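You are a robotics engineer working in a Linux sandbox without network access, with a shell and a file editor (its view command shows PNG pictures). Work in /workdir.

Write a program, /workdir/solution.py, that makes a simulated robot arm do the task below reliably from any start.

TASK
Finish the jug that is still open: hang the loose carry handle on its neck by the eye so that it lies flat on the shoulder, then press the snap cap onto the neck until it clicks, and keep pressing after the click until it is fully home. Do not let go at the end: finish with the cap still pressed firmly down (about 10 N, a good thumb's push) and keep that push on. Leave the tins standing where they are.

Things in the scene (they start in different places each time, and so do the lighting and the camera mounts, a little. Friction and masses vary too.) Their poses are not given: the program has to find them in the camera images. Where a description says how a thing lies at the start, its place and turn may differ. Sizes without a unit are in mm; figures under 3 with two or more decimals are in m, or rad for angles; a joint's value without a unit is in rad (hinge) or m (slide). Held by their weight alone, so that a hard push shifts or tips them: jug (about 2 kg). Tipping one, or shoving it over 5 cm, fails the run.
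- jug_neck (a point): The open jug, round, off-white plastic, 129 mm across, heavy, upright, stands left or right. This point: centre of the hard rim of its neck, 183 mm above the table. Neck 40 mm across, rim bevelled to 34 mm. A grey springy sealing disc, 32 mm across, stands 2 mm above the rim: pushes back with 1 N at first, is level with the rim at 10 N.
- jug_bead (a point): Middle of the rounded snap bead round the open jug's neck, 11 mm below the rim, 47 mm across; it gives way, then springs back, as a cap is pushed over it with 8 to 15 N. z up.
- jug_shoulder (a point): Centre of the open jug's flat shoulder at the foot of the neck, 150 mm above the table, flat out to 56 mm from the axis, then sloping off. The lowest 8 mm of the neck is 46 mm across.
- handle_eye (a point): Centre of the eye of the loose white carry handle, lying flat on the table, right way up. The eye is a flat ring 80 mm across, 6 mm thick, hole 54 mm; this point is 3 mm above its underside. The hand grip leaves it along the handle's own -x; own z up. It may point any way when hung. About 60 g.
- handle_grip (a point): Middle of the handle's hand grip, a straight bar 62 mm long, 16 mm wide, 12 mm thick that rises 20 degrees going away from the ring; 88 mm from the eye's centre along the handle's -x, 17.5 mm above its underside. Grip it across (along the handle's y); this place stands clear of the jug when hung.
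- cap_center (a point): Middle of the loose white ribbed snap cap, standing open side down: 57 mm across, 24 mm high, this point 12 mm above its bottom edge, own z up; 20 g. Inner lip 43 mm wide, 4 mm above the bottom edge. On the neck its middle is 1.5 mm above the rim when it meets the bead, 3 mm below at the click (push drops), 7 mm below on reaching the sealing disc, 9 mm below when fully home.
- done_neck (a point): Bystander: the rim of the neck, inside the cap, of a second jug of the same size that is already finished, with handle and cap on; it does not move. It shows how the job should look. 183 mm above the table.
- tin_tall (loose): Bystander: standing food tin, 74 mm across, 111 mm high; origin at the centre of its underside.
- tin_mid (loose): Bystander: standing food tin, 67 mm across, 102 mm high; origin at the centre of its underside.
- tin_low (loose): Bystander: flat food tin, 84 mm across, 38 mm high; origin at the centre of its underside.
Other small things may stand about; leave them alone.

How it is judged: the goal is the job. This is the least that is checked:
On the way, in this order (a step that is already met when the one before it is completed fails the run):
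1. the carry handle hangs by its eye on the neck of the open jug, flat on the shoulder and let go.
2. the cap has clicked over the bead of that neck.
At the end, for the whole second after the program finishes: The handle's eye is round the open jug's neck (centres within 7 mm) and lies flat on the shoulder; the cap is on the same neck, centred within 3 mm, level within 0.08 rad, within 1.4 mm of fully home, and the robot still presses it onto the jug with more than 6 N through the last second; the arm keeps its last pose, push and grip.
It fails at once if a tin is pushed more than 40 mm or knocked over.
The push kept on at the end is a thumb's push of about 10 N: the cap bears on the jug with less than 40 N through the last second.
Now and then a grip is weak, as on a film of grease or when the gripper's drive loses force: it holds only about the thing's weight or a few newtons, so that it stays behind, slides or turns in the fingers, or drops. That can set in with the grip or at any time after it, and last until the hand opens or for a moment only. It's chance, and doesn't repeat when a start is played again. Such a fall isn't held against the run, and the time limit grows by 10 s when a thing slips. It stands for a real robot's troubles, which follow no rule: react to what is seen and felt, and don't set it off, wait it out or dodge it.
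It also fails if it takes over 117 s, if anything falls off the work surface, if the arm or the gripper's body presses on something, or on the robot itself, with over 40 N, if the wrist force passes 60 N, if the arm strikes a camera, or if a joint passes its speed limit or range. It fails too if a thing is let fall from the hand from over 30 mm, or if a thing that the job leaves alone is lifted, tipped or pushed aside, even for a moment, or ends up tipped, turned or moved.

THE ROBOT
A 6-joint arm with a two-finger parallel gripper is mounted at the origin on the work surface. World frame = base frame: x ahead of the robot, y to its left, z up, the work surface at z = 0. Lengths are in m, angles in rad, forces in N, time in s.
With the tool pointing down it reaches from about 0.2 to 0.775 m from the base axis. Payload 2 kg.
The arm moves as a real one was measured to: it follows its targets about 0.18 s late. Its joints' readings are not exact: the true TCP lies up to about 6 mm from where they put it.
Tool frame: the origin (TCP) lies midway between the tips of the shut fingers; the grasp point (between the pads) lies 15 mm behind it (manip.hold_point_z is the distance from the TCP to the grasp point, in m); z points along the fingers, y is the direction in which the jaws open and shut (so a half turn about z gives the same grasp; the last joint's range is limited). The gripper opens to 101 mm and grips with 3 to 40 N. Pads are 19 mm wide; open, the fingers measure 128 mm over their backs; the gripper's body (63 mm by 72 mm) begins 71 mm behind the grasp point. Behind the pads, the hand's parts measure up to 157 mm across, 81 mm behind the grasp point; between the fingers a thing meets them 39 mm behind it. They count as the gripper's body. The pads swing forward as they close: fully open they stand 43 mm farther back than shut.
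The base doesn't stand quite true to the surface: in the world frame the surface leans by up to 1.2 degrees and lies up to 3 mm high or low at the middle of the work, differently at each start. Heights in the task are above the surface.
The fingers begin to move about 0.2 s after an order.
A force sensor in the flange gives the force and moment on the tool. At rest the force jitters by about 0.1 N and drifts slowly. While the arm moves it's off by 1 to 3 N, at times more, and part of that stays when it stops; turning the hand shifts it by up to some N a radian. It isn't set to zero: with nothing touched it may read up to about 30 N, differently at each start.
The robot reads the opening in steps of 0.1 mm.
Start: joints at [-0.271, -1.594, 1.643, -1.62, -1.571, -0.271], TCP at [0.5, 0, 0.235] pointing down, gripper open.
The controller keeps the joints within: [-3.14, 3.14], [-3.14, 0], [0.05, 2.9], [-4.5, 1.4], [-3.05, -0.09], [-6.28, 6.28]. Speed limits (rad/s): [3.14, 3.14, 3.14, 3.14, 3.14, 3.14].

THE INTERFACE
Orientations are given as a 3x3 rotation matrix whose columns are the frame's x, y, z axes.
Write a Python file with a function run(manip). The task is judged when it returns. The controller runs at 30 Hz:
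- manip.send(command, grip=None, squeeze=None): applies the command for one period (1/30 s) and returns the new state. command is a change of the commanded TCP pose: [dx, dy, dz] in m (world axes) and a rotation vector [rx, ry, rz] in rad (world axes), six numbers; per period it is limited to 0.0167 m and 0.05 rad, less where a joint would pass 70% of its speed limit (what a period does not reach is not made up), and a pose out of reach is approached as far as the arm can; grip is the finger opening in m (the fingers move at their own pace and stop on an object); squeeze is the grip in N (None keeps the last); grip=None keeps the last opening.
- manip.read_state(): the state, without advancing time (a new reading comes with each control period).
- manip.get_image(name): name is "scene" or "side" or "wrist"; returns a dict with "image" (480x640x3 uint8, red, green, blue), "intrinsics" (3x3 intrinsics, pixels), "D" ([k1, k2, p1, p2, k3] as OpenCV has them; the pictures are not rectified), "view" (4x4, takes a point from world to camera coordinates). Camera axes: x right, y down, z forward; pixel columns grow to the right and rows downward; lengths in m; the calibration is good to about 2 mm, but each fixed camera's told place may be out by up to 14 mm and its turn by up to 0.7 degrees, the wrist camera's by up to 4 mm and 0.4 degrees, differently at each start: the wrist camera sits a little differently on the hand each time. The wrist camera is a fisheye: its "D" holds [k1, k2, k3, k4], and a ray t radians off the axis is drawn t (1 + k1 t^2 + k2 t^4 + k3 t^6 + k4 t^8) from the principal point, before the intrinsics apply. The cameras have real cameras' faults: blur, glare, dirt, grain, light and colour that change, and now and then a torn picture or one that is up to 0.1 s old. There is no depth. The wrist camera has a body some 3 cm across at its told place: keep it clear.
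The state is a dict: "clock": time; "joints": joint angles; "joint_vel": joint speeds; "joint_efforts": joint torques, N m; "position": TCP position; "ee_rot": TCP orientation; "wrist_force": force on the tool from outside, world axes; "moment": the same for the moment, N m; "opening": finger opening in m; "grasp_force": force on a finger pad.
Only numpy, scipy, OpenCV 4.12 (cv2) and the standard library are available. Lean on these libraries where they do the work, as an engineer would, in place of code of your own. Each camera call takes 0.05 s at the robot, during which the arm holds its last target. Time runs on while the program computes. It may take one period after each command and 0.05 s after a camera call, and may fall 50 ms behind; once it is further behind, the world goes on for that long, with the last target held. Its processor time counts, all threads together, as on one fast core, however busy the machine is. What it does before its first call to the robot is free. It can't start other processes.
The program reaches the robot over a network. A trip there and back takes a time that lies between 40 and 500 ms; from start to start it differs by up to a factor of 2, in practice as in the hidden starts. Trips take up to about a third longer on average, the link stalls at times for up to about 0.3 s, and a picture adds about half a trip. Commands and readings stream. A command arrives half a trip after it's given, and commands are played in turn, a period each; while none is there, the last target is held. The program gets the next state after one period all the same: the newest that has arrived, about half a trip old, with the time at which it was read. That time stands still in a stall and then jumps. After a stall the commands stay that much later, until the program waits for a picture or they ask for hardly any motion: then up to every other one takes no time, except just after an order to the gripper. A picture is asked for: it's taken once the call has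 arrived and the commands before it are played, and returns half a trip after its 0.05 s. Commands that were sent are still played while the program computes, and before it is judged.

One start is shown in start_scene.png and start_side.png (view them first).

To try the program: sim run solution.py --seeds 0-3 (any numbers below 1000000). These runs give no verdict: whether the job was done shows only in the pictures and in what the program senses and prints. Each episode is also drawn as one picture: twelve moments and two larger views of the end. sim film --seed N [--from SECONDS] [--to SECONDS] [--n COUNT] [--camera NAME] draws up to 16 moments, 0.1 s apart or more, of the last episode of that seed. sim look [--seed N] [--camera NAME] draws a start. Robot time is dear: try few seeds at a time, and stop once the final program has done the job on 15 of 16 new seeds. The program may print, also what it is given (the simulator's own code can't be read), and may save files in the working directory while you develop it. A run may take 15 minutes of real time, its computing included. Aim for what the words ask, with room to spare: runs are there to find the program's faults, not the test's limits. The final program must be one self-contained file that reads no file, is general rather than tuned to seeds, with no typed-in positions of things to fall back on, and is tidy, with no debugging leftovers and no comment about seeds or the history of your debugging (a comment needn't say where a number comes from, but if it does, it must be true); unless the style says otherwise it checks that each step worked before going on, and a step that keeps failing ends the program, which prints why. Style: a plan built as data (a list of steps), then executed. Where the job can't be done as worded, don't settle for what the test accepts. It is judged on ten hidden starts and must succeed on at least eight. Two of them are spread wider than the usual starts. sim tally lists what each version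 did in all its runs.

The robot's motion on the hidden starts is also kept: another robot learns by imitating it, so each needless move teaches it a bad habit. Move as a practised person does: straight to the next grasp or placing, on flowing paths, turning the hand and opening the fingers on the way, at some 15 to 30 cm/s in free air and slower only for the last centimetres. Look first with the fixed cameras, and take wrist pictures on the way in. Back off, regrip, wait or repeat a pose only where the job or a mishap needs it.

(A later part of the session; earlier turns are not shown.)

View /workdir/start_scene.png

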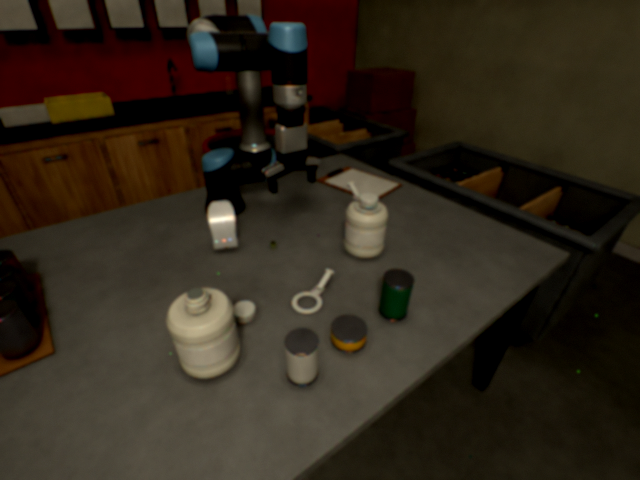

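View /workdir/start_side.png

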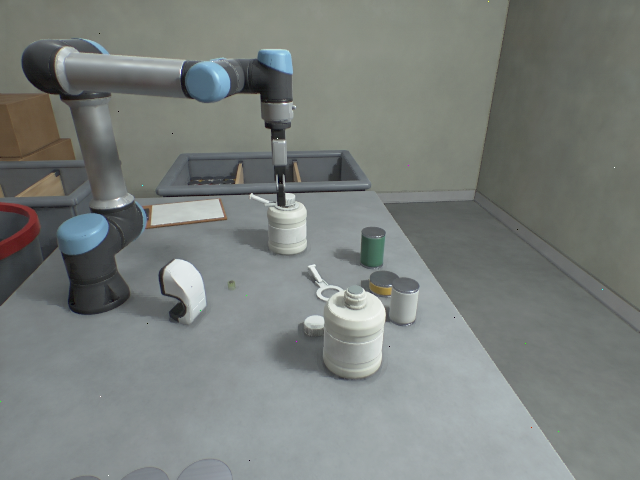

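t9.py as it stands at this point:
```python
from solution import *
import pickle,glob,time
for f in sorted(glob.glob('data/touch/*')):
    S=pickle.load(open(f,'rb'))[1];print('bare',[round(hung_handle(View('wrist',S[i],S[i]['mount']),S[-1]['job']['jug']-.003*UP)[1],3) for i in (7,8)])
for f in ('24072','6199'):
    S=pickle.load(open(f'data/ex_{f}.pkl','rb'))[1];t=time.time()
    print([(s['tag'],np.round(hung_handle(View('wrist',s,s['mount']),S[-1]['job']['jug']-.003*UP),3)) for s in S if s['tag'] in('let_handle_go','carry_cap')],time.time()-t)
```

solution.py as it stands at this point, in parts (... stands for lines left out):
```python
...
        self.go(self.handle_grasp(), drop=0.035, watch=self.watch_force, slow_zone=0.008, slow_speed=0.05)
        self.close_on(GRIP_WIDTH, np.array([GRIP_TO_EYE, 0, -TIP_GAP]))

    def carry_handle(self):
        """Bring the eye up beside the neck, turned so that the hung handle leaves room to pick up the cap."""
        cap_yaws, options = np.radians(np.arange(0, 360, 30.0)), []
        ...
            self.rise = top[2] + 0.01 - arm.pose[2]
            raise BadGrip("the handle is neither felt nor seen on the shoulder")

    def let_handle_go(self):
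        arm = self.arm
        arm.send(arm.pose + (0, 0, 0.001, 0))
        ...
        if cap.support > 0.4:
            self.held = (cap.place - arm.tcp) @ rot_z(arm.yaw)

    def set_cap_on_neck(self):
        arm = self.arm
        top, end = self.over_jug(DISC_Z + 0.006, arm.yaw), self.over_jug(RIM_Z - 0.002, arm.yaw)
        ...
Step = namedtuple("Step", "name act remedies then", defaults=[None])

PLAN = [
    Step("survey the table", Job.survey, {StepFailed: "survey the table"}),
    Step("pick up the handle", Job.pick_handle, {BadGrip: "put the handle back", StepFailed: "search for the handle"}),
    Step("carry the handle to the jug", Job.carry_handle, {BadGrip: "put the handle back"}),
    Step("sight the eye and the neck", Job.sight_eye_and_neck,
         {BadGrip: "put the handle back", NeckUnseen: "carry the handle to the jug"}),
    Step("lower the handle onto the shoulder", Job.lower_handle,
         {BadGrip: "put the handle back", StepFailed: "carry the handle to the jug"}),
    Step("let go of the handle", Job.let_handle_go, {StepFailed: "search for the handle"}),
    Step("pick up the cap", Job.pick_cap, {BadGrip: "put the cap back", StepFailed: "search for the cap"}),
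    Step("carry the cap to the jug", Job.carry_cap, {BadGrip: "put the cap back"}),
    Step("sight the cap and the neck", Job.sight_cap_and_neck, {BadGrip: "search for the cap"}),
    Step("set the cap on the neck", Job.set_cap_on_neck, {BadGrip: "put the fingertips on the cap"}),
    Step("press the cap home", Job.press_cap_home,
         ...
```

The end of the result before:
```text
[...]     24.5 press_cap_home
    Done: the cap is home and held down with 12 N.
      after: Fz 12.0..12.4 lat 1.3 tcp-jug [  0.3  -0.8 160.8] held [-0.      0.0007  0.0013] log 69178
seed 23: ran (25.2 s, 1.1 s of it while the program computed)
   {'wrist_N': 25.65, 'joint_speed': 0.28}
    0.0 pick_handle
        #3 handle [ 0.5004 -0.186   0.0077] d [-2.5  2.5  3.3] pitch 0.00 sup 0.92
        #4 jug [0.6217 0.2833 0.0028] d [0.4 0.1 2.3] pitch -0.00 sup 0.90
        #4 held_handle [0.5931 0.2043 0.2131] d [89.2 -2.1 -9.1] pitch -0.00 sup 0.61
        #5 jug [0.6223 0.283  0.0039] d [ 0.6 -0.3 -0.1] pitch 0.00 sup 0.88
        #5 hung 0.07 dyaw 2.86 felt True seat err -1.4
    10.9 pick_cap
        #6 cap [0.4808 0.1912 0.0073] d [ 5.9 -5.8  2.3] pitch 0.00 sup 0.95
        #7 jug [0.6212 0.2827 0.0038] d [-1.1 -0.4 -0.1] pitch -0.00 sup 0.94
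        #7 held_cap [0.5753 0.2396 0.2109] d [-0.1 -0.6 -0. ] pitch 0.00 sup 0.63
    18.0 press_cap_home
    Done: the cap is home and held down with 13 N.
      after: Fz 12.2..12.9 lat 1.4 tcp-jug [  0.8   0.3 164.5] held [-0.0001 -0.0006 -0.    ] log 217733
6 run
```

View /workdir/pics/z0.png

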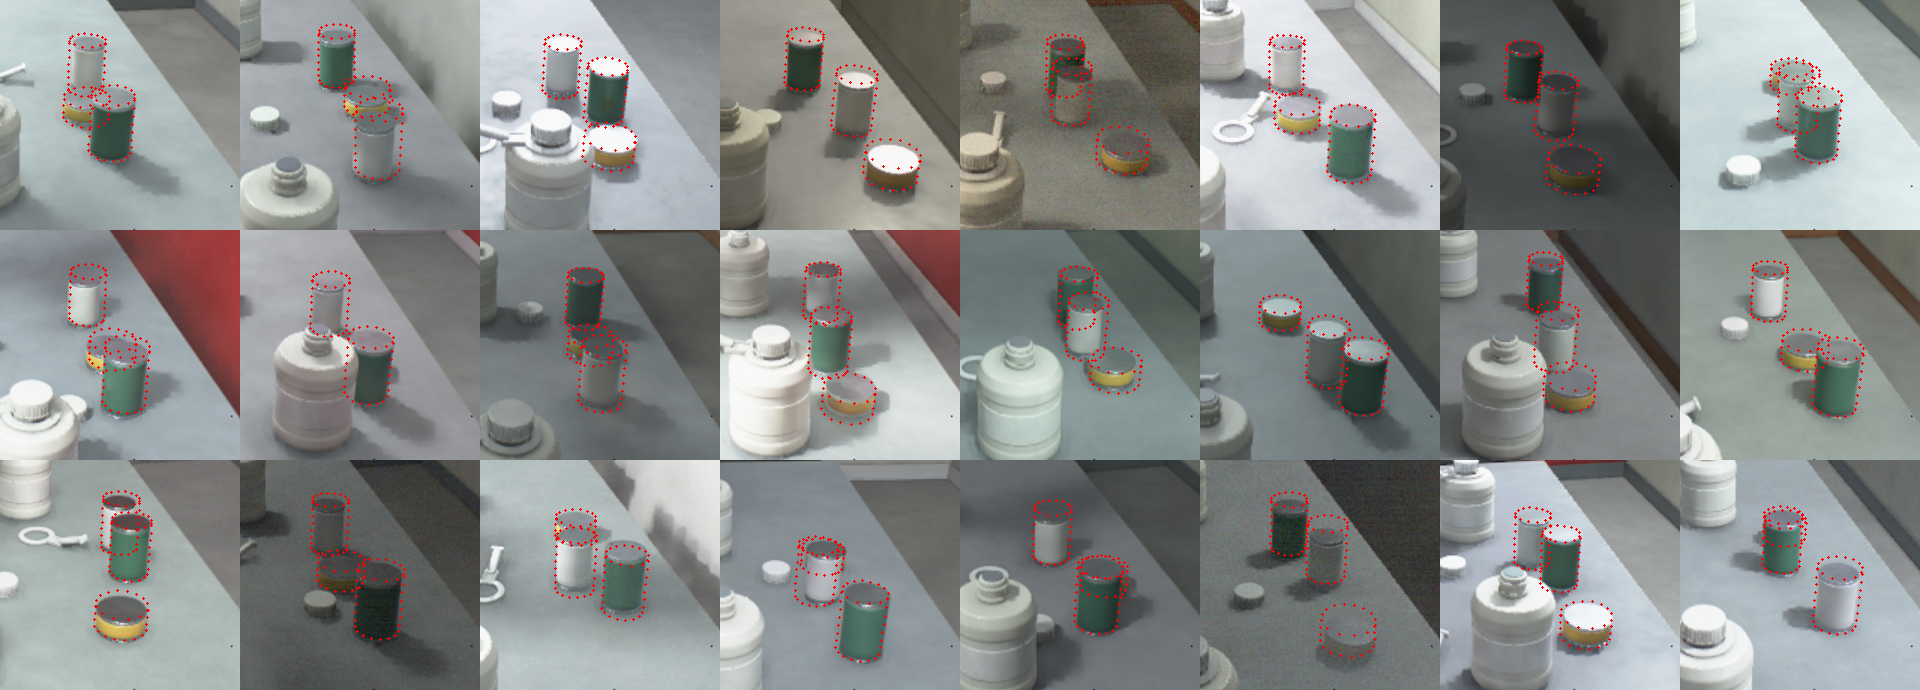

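```bash
cd /workdir; cat > t9.py <<'E'
from solution import *
import pickle,glob
def sc(s,jug,yaw):
    v=View('wrist',s,s['mount'])
    eyes = jug + np.array(list(product(*[np.arange(-0.004, 0.0041, 0.002)] * 2, [SHOULDER_Z])))
    yaws=yaw+np.arange(-.5,.51,.025)
    return [round(float(v.scores(*placed(o, eyes[:, None], yaws)).max()),2) for o in (STEM,)][0]
P=[];N=[]
for f in glob.glob('data/ex_*.pkl'):
    S=pickle.load(open(f,'rb'))[1]
    for s in S:
        if s['tag']=='let_handle_go': P.append(sc(s,s['job']['jug'],s['yaw']));N.append(sc(s,s['job']['jug'],s['yaw']+1.3));N.append(sc(s,s['job']['jug'],s['yaw']-1.3))
print(sorted(P));print(sorted(N))
E
python3 t9.py
cat > faulttail.py <<'E'

_st={'n':0,'on':False,'done':False}
_send=_Rec.send
def _fsend(s,c,**k):
    a=_J[0].arm;t=_TAG[0]
    if not _st['done']:
        if FAULT=='loose' and t=='set_cap_on_neck': k=dict(grip=0,squeeze=3);_st['done']=True
        if FAULT in('droph','dropc','dangle') and (_st['on'] or t==('carry_cap' if FAULT=='dropc' else 'carry_handle') and a.pose[2]>.13):
            _st['on']=True;_st['n']+=1
            if _st['n']==1: k=dict(grip={'droph':.03,'dropc':.065,'dangle':.0175}[FAULT],squeeze=40)
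            if _st['n']==(4 if FAULT=='dangle' else 10): k=dict(grip=0,squeeze=40);_st['done']=True
    return _send(s,c,**k)
_Rec.send=_fsend
def _after(name,f):
    for i,s in enumerate(PLAN):
        if s.name==name:
            def g(job,act=s.act,once=[]):
                act(job)
                if not once: once.append(1);f(job)
            PLAN[i]=s._replace(act=g)
if FAULT=='swap':
    def _sw(j): j.jug,j.done_jug=j.done_jug,j.jug;j.cap=j.cap+[.0,-.11*np.sign(j.cap[1]),0]
    _after('survey the table',_sw)
if FAULT=='off':
    _after('sight the eye and the neck',lambda j:setattr(j,'jug',j.jug+[.012,.008,0]))
    _after('sight the cap and the neck',lambda j:setattr(j,'jug',j.jug+[.007,.006,0]))
E
cat > gof.sh <<'E'
cd /workdir; (cat solution.py devtail.py; echo "FAULT='$1'"; cat faulttail.py) > devf.py; echo "=== $1"; sim run devf.py --seeds $2 | sed 's/peaks (forces smoothed over 0.04 s; joint_speed as a share of its limit)://; /printed:/d; s/measure_//' 
E
bash gof.sh loose 11; bash gof.sh droph 10,14; bash gof.sh dropc 11,15; bash gof.sh dangle 11; bash gof.sh swap 19; bash gof.sh off 20
```

```text
[0.28, 0.3, 0.3, 0.31, 0.32, 0.33, 0.34, 0.34, 0.34, 0.35, 0.36, 0.36, 0.38, 0.38, 0.38, 0.38, 0.39, 0.44, 0.49, 0.5]
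[0.01, 0.01, 0.01, 0.01, 0.01, 0.02, 0.02, 0.02, 0.02, 0.02, 0.02, 0.02, 0.02, 0.02, 0.02, 0.02, 0.02, 0.02, 0.02, 0.03, 0.03, 0.03, 0.03, 0.03, 0.03, 0.03, 0.03, 0.03, 0.04, 0.04, 0.04, 0.04, 0.04, 0.06, 0.06, 0.07, 0.07, 0.07, 0.08, 0.1]
=== loose
seed 11: ran (37.15 s, 1.48 s of it while the program computed)
   {'wrist_N': 26.5, 'joint_speed': 0.36}
    0.0 pick_handle
        #3 handle [ 0.4156 -0.1023 -0.0005] d [ 0.1  2.4 -2.4] pitch 0.00 sup 0.85
        #4 jug [ 0.5913  0.2202 -0.0016] d [ 2.8  7.  -6. ] pitch -0.00 sup 0.96
        #4 held_handle [0.556  0.1387 0.2188] d [86.9 -0.3 -7.5] pitch -0.00 sup 0.57
        #5 jug [0.5923 0.2209 0.0001] d [1.1 0.8 0.1] pitch -0.00 sup 0.90
        #5 hung 0.07 dyaw 0.02 felt True seat err -1.6
    10.7 pick_cap
        #6 cap [0.5088 0.0387 0.    ] d [1.6 1.  0.3] pitch -0.00 sup 0.90
    Could not carry the cap to the jug: the grip is weak. Next: put the cap back.
    15.4 put_cap_back
    17.0 pick_cap
        #7 cap [ 0.5096  0.041  -0.0002] d [0.8 2.3 0. ] pitch -0.00 sup 0.92
        #8 jug [ 0.5916  0.2193 -0.    ] d [-0.8 -1.6 -0.1] pitch -0.00 sup 1.00
        #8 held_cap [0.5438 0.1796 0.2085] d [-0.1 -0.4  1.5] pitch -0.00 sup 0.67
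    23.0 press_cap_home
    Could not press the cap home: the fingers slide down the cap. Next: put the fingertips on the cap.
    26.9 put_fingertips_on_cap
        #9 cap [0.5962 0.2141 0.1687] d [ 4.6 -5.2 -1.3] pitch 0.00 sup 0.42
    29.8 press_cap_home
    Done: the cap is home and held down with 12 N.
      after: Fz 12.1..12.4 lat 1.0 tcp-jug [ -0.6   1.2 185.5] held [-0.    -0.    -0.024] log 125052
seed 11 drawn, picture: /workdir/pics/film_52_11.png
1 run
=== droph
seed 10: ran (41.59 s, 2.22 s of it while the program computed)
   {'wrist_N': 23.68, 'joint_speed': 0.34}
    0.0 pick_handle
        #3 handle [ 0.4878 -0.1676  0.005 ] d [-1.5 -2.9 -3.4] pitch -0.00 sup 0.85
        #4 jug [0.5595 0.1886 0.0091] d [-1.1 -8.4  3.4] pitch 0.00 sup 0.96
    Could not sight the eye and the neck: it has slipped out of the fingers. Next: put the handle back.
    8.2 put_handle_back
    Could not put the handle back: it is no longer in the hand. Next: search for the handle.
    8.2 search_handle
        #7 handle [ 0.4927  0.0038 -0.0098] d [ -3.7 -10.9 -11.2] pitch -0.00 sup 0.18
        #10 handle [ 0.5009  0.0101 -0.0035] d [ 5.2 -6.  -5.1] pitch -0.00 sup 0.23
        #13 handle [ 0.4997 -0.0101  0.0019] d [  4.  -26.3   0.3] pitch 0.00 sup 0.70
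    15.3 pick_handle
        #14 handle [ 0.5022 -0.0091  0.0064] d [2.5 1.1 4.5] pitch 0.00 sup 0.80
        #15 jug [0.5596 0.1892 0.008 ] d [-1.1 -7.9  2.3] pitch 0.00 sup 1.00
        #15 held_handle [0.5354 0.1199 0.2207] d [87.3 -0.3 -6.9] pitch 0.01 sup 0.46
        #16 jug [0.56   0.19   0.0081] d [ 0.4  0.8 -1.1] pitch -0.00 sup 0.96
        #16 hung 0.17 dyaw -0.01 felt True seat err -0.3
    24.9 pick_cap
        #17 cap [0.6915 0.1661 0.0079] d [  6.  -30.6   0. ] pitch 0.00 sup 0.95
        #18 jug [0.5603 0.1887 0.0084] d [ 0.4 -1.2  0.3] pitch 0.00 sup 1.00
        #18 held_cap [0.544  0.1291 0.2163] d [-0.   0.3  1.1] pitch 0.00 sup 0.77
    32.9 press_cap_home
    Done: the cap is home and held down with 12 N.
      after: Fz 11.8..12.3 lat 0.5 tcp-jug [  0.3   0.2 160.4] held [-0.      0.0003  0.0011] log 53489
seed 14: ran (35.99 s, 1.79 s of it while the program computed)
   {'wrist_N': 25.91, 'joint_speed': 0.43}
    0.0 pick_handle
        #3 handle [0.4826 0.1139 0.002 ] d [ 3.3 -1.   3.6] pitch 0.00 sup 0.85
    Could not carry the handle to the jug: it has slipped out of the fingers. Next: put the handle back.
    8.7 put_handle_back
    Could not put the handle back: it is no longer in the hand. Next: search for the handle.
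    8.7 search_handle
        #6 handle [ 0.6274 -0.0303  0.0021] d [-0.4 -0.9  0.4] pitch 0.00 sup 1.00
    10.7 pick_handle
        #7 handle [ 0.6283 -0.0298  0.0051] d [0.9 0.5 3. ] pitch -0.00 sup 0.89
        #8 jug [ 0.6322 -0.2346  0.0056] d [ 0.9 -0.1  3.6] pitch 0.00 sup 1.00
        #8 held_handle [ 0.7078 -0.2089  0.2166] d [87.2 -0.  -7.2] pitch 0.00 sup 0.62
        #9 jug [ 0.6318 -0.234   0.0072] d [-0.4  0.6 -0.3] pitch -0.00 sup 0.96
        #9 hung 0.09 dyaw -0.04 felt True seat err -1.3
    20.4 pick_cap
        #10 cap [ 0.6726 -0.1103  0.0062] d [-0.6 -0.9  0.2] pitch 0.00 sup 0.93
        #11 jug [ 0.6323 -0.2346  0.0069] d [ 0.5 -0.5 -0.3] pitch -0.00 sup 1.00
        #11 held_cap [ 0.6433 -0.1768  0.2176] d [-0.   0.4  3.4] pitch -0.00 sup 0.57
    28.1 press_cap_home
    Done: the cap is home and held down with 13 N.
      after: Fz 12.1..12.6 lat 1.4 tcp-jug [ -0.1  -0.4 159.3] held [-0.      0.0004  0.0034] log 103281
seed 10 drawn, picture: /workdir/pics/film_54_10.png
seed 14 drawn, picture: /workdir/pics/film_54_14.png
2 run
=== dropc
seed 11: ran (33.22 s, 1.72 s of it while the program computed)
   {'wrist_N': 24.09, 'joint_speed': 0.38}
    0.0 pick_handle
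        #3 handle [ 0.4156 -0.1023 -0.0005] d [ 0.1  2.4 -2.4] pitch 0.00 sup 0.85
        #4 jug [ 0.5913  0.2202 -0.0017] d [ 2.7  7.1 -6. ] pitch -0.00 sup 0.98
        #4 held_handle [0.556  0.1387 0.2189] d [86.9 -0.3 -7.4] pitch -0.00 sup 0.57
        #5 jug [0.5923 0.2209 0.0002] d [1.1 0.7 0.2] pitch -0.00 sup 0.83
        #5 hung 0.08 dyaw 0.02 felt True seat err -1.6
    10.7 pick_cap
        #6 cap [ 0.5087  0.0387 -0.0001] d [1.5 1.  0.1] pitch 0.00 sup 0.97
        #7 jug [0.5916 0.2192 0.0001] d [-0.8 -1.7 -0.1] pitch -0.00 sup 0.98
    Could not sight the cap and the neck: it has slipped out of the fingers. Next: search for the cap.
    16.8 search_cap
        #10 cap [ 0.535   0.1286 -0.0002] d [ 1.3  0.8 -0.1] pitch 0.00 sup 1.00
    18.8 pick_cap
        #11 cap [ 0.535   0.1303 -0.0004] d [-0.   1.7 -0.3] pitch 0.00 sup 0.95
        #12 jug [0.5921 0.2201 0.0002] d [-0.2 -0.8  0. ] pitch 0.00 sup 0.98
        #12 held_cap [0.5745 0.1657 0.2084] d [-0.   0.1  1.2] pitch -0.00 sup 0.45
    26.2 press_cap_home
    Done: the cap is home and held down with 12 N.
      after: Fz 12.0..12.3 lat 0.8 tcp-jug [  0.1  -0.  159.6] held [-0.      0.0001  0.0012] log 125052
seed 15: ran (36.89 s, 1.64 s of it while the program computed)
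   {'wrist_N': 25.34, 'joint_speed': 0.41}
    0.0 pick_handle
        #3 handle [ 0.4647 -0.1845 -0.0021] d [-1.3 -1.2 -0.5] pitch -0.00 sup 0.85
        #4 jug [0.5254 0.2887 0.0045] d [-0.8  2.8  3.7] pitch -0.00 sup 1.00
        #4 held_handle [0.5245 0.2046 0.2152] d [88.2  0.3 -7.6] pitch 0.01 sup 0.59
        #5 jug [0.5254 0.2899 0.0065] d [-0.1  1.1 -0. ] pitch -0.00 sup 0.79
        #5 hung 0.10 dyaw -0.02 felt True seat err -1.9
    12.4 pick_cap
        #6 cap [0.6985 0.1077 0.0046] d [ 3.5 -3.7  1.1] pitch 0.00 sup 0.93
    Could not carry the cap to the jug: it has slipped out of the fingers. Next: put the cap back.
    18.6 put_cap_back
    Could not put the cap back: it is no longer in the hand. Next: search for the cap.
    18.6 search_cap
        #9 cap [0.6037 0.1875 0.0046] d [0.4 1.3 0.1] pitch -0.00 sup 1.00
    20.8 pick_cap
        #10 cap [0.6025 0.1875 0.0053] d [-1.2 -0.1  0.8] pitch 0.00 sup 0.93
        #11 jug [0.5261 0.289  0.0066] d [ 0.7 -0.8  0.1] pitch -0.00 sup 0.98
        #11 held_cap [0.4659 0.2694 0.2154] d [0.  0.3 1.8] pitch 0.00 sup 0.77
    29.0 press_cap_home
    Done: the cap is home and held down with 12 N.
      after: Fz 11.9..12.3 lat 0.6 tcp-jug [  0.1  -0.1 159.4] held [0.     0.0003 0.0018] log 36951
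seed 11 drawn, picture: /workdir/pics/film_56_11.png
seed 15 drawn, picture: /workdir/pics/film_56_15.png
2 run
=== dangle
seed 11: ran (50.25 s, 5.57 s of it while the program computed)
   {'wrist_N': 6.08, 'joint_speed': 0.36}
    0.0 pick_handle
        #3 handle [ 0.4156 -0.1023 -0.0004] d [ 0.1  2.5 -2.4] pitch 0.00 sup 0.85
    Could not carry the handle to the jug: it has slipped out of the fingers. Next: put the handle back.
    7.4 put_handle_back
    Could not put the handle back: it is no longer in the hand. Next: search for the handle.
    7.4 search_handle
        #6 handle [0.5215 0.0627 0.0059] d [-0.2  0.4  3.6] pitch 0.00 sup 0.52
    9.2 pick_handle
        #7 handle [0.523  0.0683 0.0179] d [ 1.5  5.6 11.9] pitch -0.00 sup 0.26
        #8 handle [0.5228 0.0683 0.0177] d [ 1.3  5.6 11.8] pitch -0.00 sup 0.25
    Could not pick up the handle: the handle does not show where it was expected. Next: search for the handle.
    12.1 search_handle
        #11 handle [0.5207 0.0626 0.0044] d [-3.4  0.7  2.2] pitch -0.00 sup 0.48
        #14 handle [ 0.5189  0.0631 -0.0017] d [-0.1  0.8 -3.8] pitch 0.00 sup 0.54
    15.8 pick_handle
        #15 handle [ 0.5256  0.064  -0.0118] d [  6.6   1.  -10. ] pitch -0.00 sup 0.33
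        #16 handle [ 0.526   0.0638 -0.013 ] d [  7.1   0.8 -11.3] pitch -0.00 sup 0.33
    Could not pick up the handle: the handle does not show where it was expected. Next: search for the handle.
    19.0 search_handle
        #19 handle [0.5208 0.0626 0.0038] d [-3.4  0.5  1.5] pitch -0.00 sup 0.48
        #22 handle [ 0.5192  0.0629 -0.0023] d [ 0.2  0.7 -4.3] pitch 0.00 sup 0.51
    22.8 pick_handle
        #23 handle [ 0.5258  0.0644 -0.0127] d [  6.6   1.5 -10.4] pitch -0.00 sup 0.36
        #24 handle [ 0.526   0.0647 -0.0149] d [  6.8   1.8 -12.6] pitch -0.00 sup 0.39
    Could not pick up the handle: the handle does not show where it was expected. Next: search for the handle.
    26.0 search_handle
        #27 handle [0.5214 0.0631 0.0055] d [-2.5  1.2  3.2] pitch -0.00 sup 0.38
        #30 handle [ 0.5191  0.0628 -0.0023] d [ 0.2  0.6 -4.3] pitch 0.00 sup 0.51
    29.7 pick_handle
        #31 handle [ 0.5257  0.0644 -0.0129] d [  6.5   1.5 -10.5] pitch -0.00 sup 0.36
        #32 handle [ 0.5255  0.0642 -0.0118] d [ 6.4  1.3 -9.5] pitch -0.00 sup 0.36
    Could not pick up the handle: the handle does not show where it was expected. Next: search for the handle.
    33.0 search_handle
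        #35 handle [0.5207 0.0628 0.0032] d [-3.2  0.9  0.9] pitch -0.00 sup 0.46
        #38 handle [ 0.5192  0.0629 -0.0026] d [ 0.2  0.7 -4.5] pitch 0.00 sup 0.52
    36.8 pick_handle
        #39 handle [ 0.5257  0.0641 -0.0117] d [ 6.6  1.2 -9.1] pitch -0.00 sup 0.34
        #40 handle [ 0.5257  0.0643 -0.0121] d [ 6.5  1.4 -9.5] pitch -0.00 sup 0.33
    Could not pick up the handle: the handle does not show where it was expected. Next: search for the handle.
    40.1 search_handle
        #43 handle [0.5216 0.0638 0.0045] d [-2.2  2.   2.4] pitch -0.00 sup 0.39
        #46 handle [ 0.5191  0.0628 -0.0012] d [ 0.2  0.5 -3.2] pitch 0.00 sup 0.54
    43.9 pick_handle
        #47 handle [ 0.5256  0.0642 -0.0117] d [  6.4   1.4 -10.6] pitch -0.00 sup 0.34
        #48 handle [ 0.5257  0.0643 -0.0121] d [  6.5   1.6 -11. ] pitch -0.00 sup 0.31
    Stopped: could not pick up the handle: the handle does not show where it was expected.
      after: Fz -0.1..0.1 lat 0.3 tcp-jug [-120.6  -78.7   86.4] held None log 125052
seed 11 drawn, picture: /workdir/pics/film_57_11.png
1 run
=== swap
seed 19: ran (39.06 s, 2.29 s of it while the program computed)
   {'wrist_N': 24.57, 'joint_speed': 0.41}
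    0.0 pick_handle
        #3 handle [0.4964 0.0334 0.0015] d [-2.3  0.6 -1.6] pitch -0.00 sup 0.85
        #4 jug [0.5137 0.2215 0.0123] d [-2.9 13.3  6.9] pitch -0.00 sup 0.40
        #5 jug [0.5139 0.2192 0.0132] d [-2.7 11.   7.8] pitch 0.00 sup 0.23
        #5 held_handle [0.4497 0.1634 0.221 ] d [87.1 -0.2 -6.3] pitch 0.02 sup 0.52
        #5 cap [0.5115 0.2174 0.1662] d [-5.1  9.1 -1.2] pitch 0.00 sup 0.60
    Could not sight the eye and the neck: the open neck does not show in the wrist picture. Next: carry the handle to the jug.
        #6 jug [0.52   0.2171 0.0064] d [3.4 8.9 1.1] pitch 0.00 sup 0.17
        #7 jug [ 0.5221  0.2219 -0.0147] d [  5.5  13.6 -20. ] pitch -0.00 sup 0.00
        #7 held_handle [0.4362 0.2126 0.2206] d [87.5 -0.6 -5.9] pitch 0.02 sup 0.56
        #7 cap [0.5121 0.2176 0.1658] d [-4.6  9.3 -1.5] pitch 0.00 sup 0.98
    Could not sight the eye and the neck: this is the finished jug. Next: carry the handle to the jug.
        #8 jug [ 0.5124 -0.2711  0.0001] d [-5.  -1.3 -3.5] pitch -0.00 sup 1.00
        #8 held_handle [ 0.4365 -0.2645  0.2181] d [88.7 -0.6 -6.4] pitch 0.03 sup 0.43
        #9 jug [ 0.5135 -0.2713 -0.0004] d [ 1.1 -0.3 -0.9] pitch -0.00 sup 0.88
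        #9 hung 0.08 dyaw 0.00 felt True seat err -1.1
    17.2 pick_cap
        #10 cap [0.6406 0.0205 0.0011] d [-19.7  43.5   0.1] pitch 0.00 sup 0.22
        #11 cap [0.6408 0.0201 0.0002] d [-19.5  43.1  -0.7] pitch -0.00 sup 0.33
    Could not pick up the cap: the cap does not show where it was expected. Next: search for the cap.
    21.0 search_cap
        #14 cap [0.6577 0.0842 0.0015] d [-0.2 -2.9  0.1] pitch -0.00 sup 0.97
    22.7 pick_cap
        #15 cap [0.6572 0.0841 0.0022] d [-0.5 -0.1  0.8] pitch -0.00 sup 0.92
        #16 jug [ 0.5139 -0.2712 -0.0001] d [0.4 0.1 0.3] pitch 0.00 sup 1.00
        #16 held_cap [ 0.5709 -0.2975  0.2097] d [0.1 0.1 3.1] pitch -0.00 sup 0.77
    31.1 press_cap_home
    Done: the cap is home and held down with 12 N.
      after: Fz 11.9..12.5 lat 0.8 tcp-jug [  0.1  -0.5 156.4] held [0.0001 0.0001 0.0031] log 67517
seed 19 drawn, picture: /workdir/pics/film_58_19.png
1 run
=== off
seed 20: ran (47.18 s, 2.59 s of it while the program computed)
   {'wrist_N': 22.16, 'joint_speed': 0.36}
    0.0 pick_handle
        #3 handle [0.5973 0.0496 0.002 ] d [-0.8 -1.3  2.8] pitch -0.00 sup 0.85
        #4 jug [ 0.5573 -0.26    0.0052] d [-4.6  4.3  2.8] pitch -0.00 sup 0.96
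        #4 held_handle [ 0.4901 -0.227   0.2192] d [88.8  0.  -5.1] pitch -0.10 sup 0.43
    Could not lower the handle onto the shoulder: the eye has caught on the neck. Next: carry the handle to the jug.
        #5 jug [ 0.5572 -0.26    0.0058] d [-12.2  -8.    0.6] pitch -0.00 sup 0.94
        #5 held_handle [ 0.4964 -0.2161  0.2408] d [88.   0.6 15.6] pitch -0.26 sup 0.30
    Could not sight the eye and the neck: the handle's eye is not where the hand should hold it. Next: put the handle back.
    12.9 put_handle_back
    17.2 pick_handle
        #6 handle [0.601  0.0543 0.0018] d [ 3.7  4.7 -0.2] pitch -0.00 sup 0.77
        #7 jug [ 0.5571 -0.2599  0.0062] d [-12.2  -7.9   1.1] pitch -0.00 sup 1.00
        #7 held_handle [ 0.5004 -0.2096  0.221 ] d [89.1 -0.2 -6.1] pitch 0.04 sup 0.52
        #8 jug [ 0.5575 -0.2596  0.0064] d [ 0.3  0.3 -1.1] pitch -0.00 sup 0.98
        #8 hung 0.12 dyaw -0.03 felt True seat err -0.6
    25.5 pick_cap
        #9 cap [ 0.6513 -0.1572  0.0059] d [-1.2  4.   1.3] pitch 0.00 sup 0.97
        #10 jug [ 0.5575 -0.2602  0.0068] d [ 0.1 -0.6  0.4] pitch 0.00 sup 1.00
        #10 held_cap [ 0.5903 -0.3134  0.2145] d [0.  0.2 1.1] pitch 0.00 sup 0.67
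    33.7 press_cap_home
    Could not press the cap home: the cap does not go home. Next: carry the cap to the jug.
        #11 jug [ 0.5572 -0.2602  0.0067] d [-7.3 -5.9 -0. ] pitch -0.00 sup 0.92
        #11 held_cap [ 0.5325 -0.2925  0.2213] d [-0.1 -0.1  5.7] pitch 0.00 sup 0.45
    39.4 press_cap_home
    Done: the cap is home and held down with 11 N.
      after: Fz 11.1..11.4 lat 1.9 tcp-jug [  0.6   0.  160.2] held [-0.0001 -0.0001  0.0057] log 178189
seed 20 drawn, picture: /workdir/pics/film_59_20.png
1 run
```

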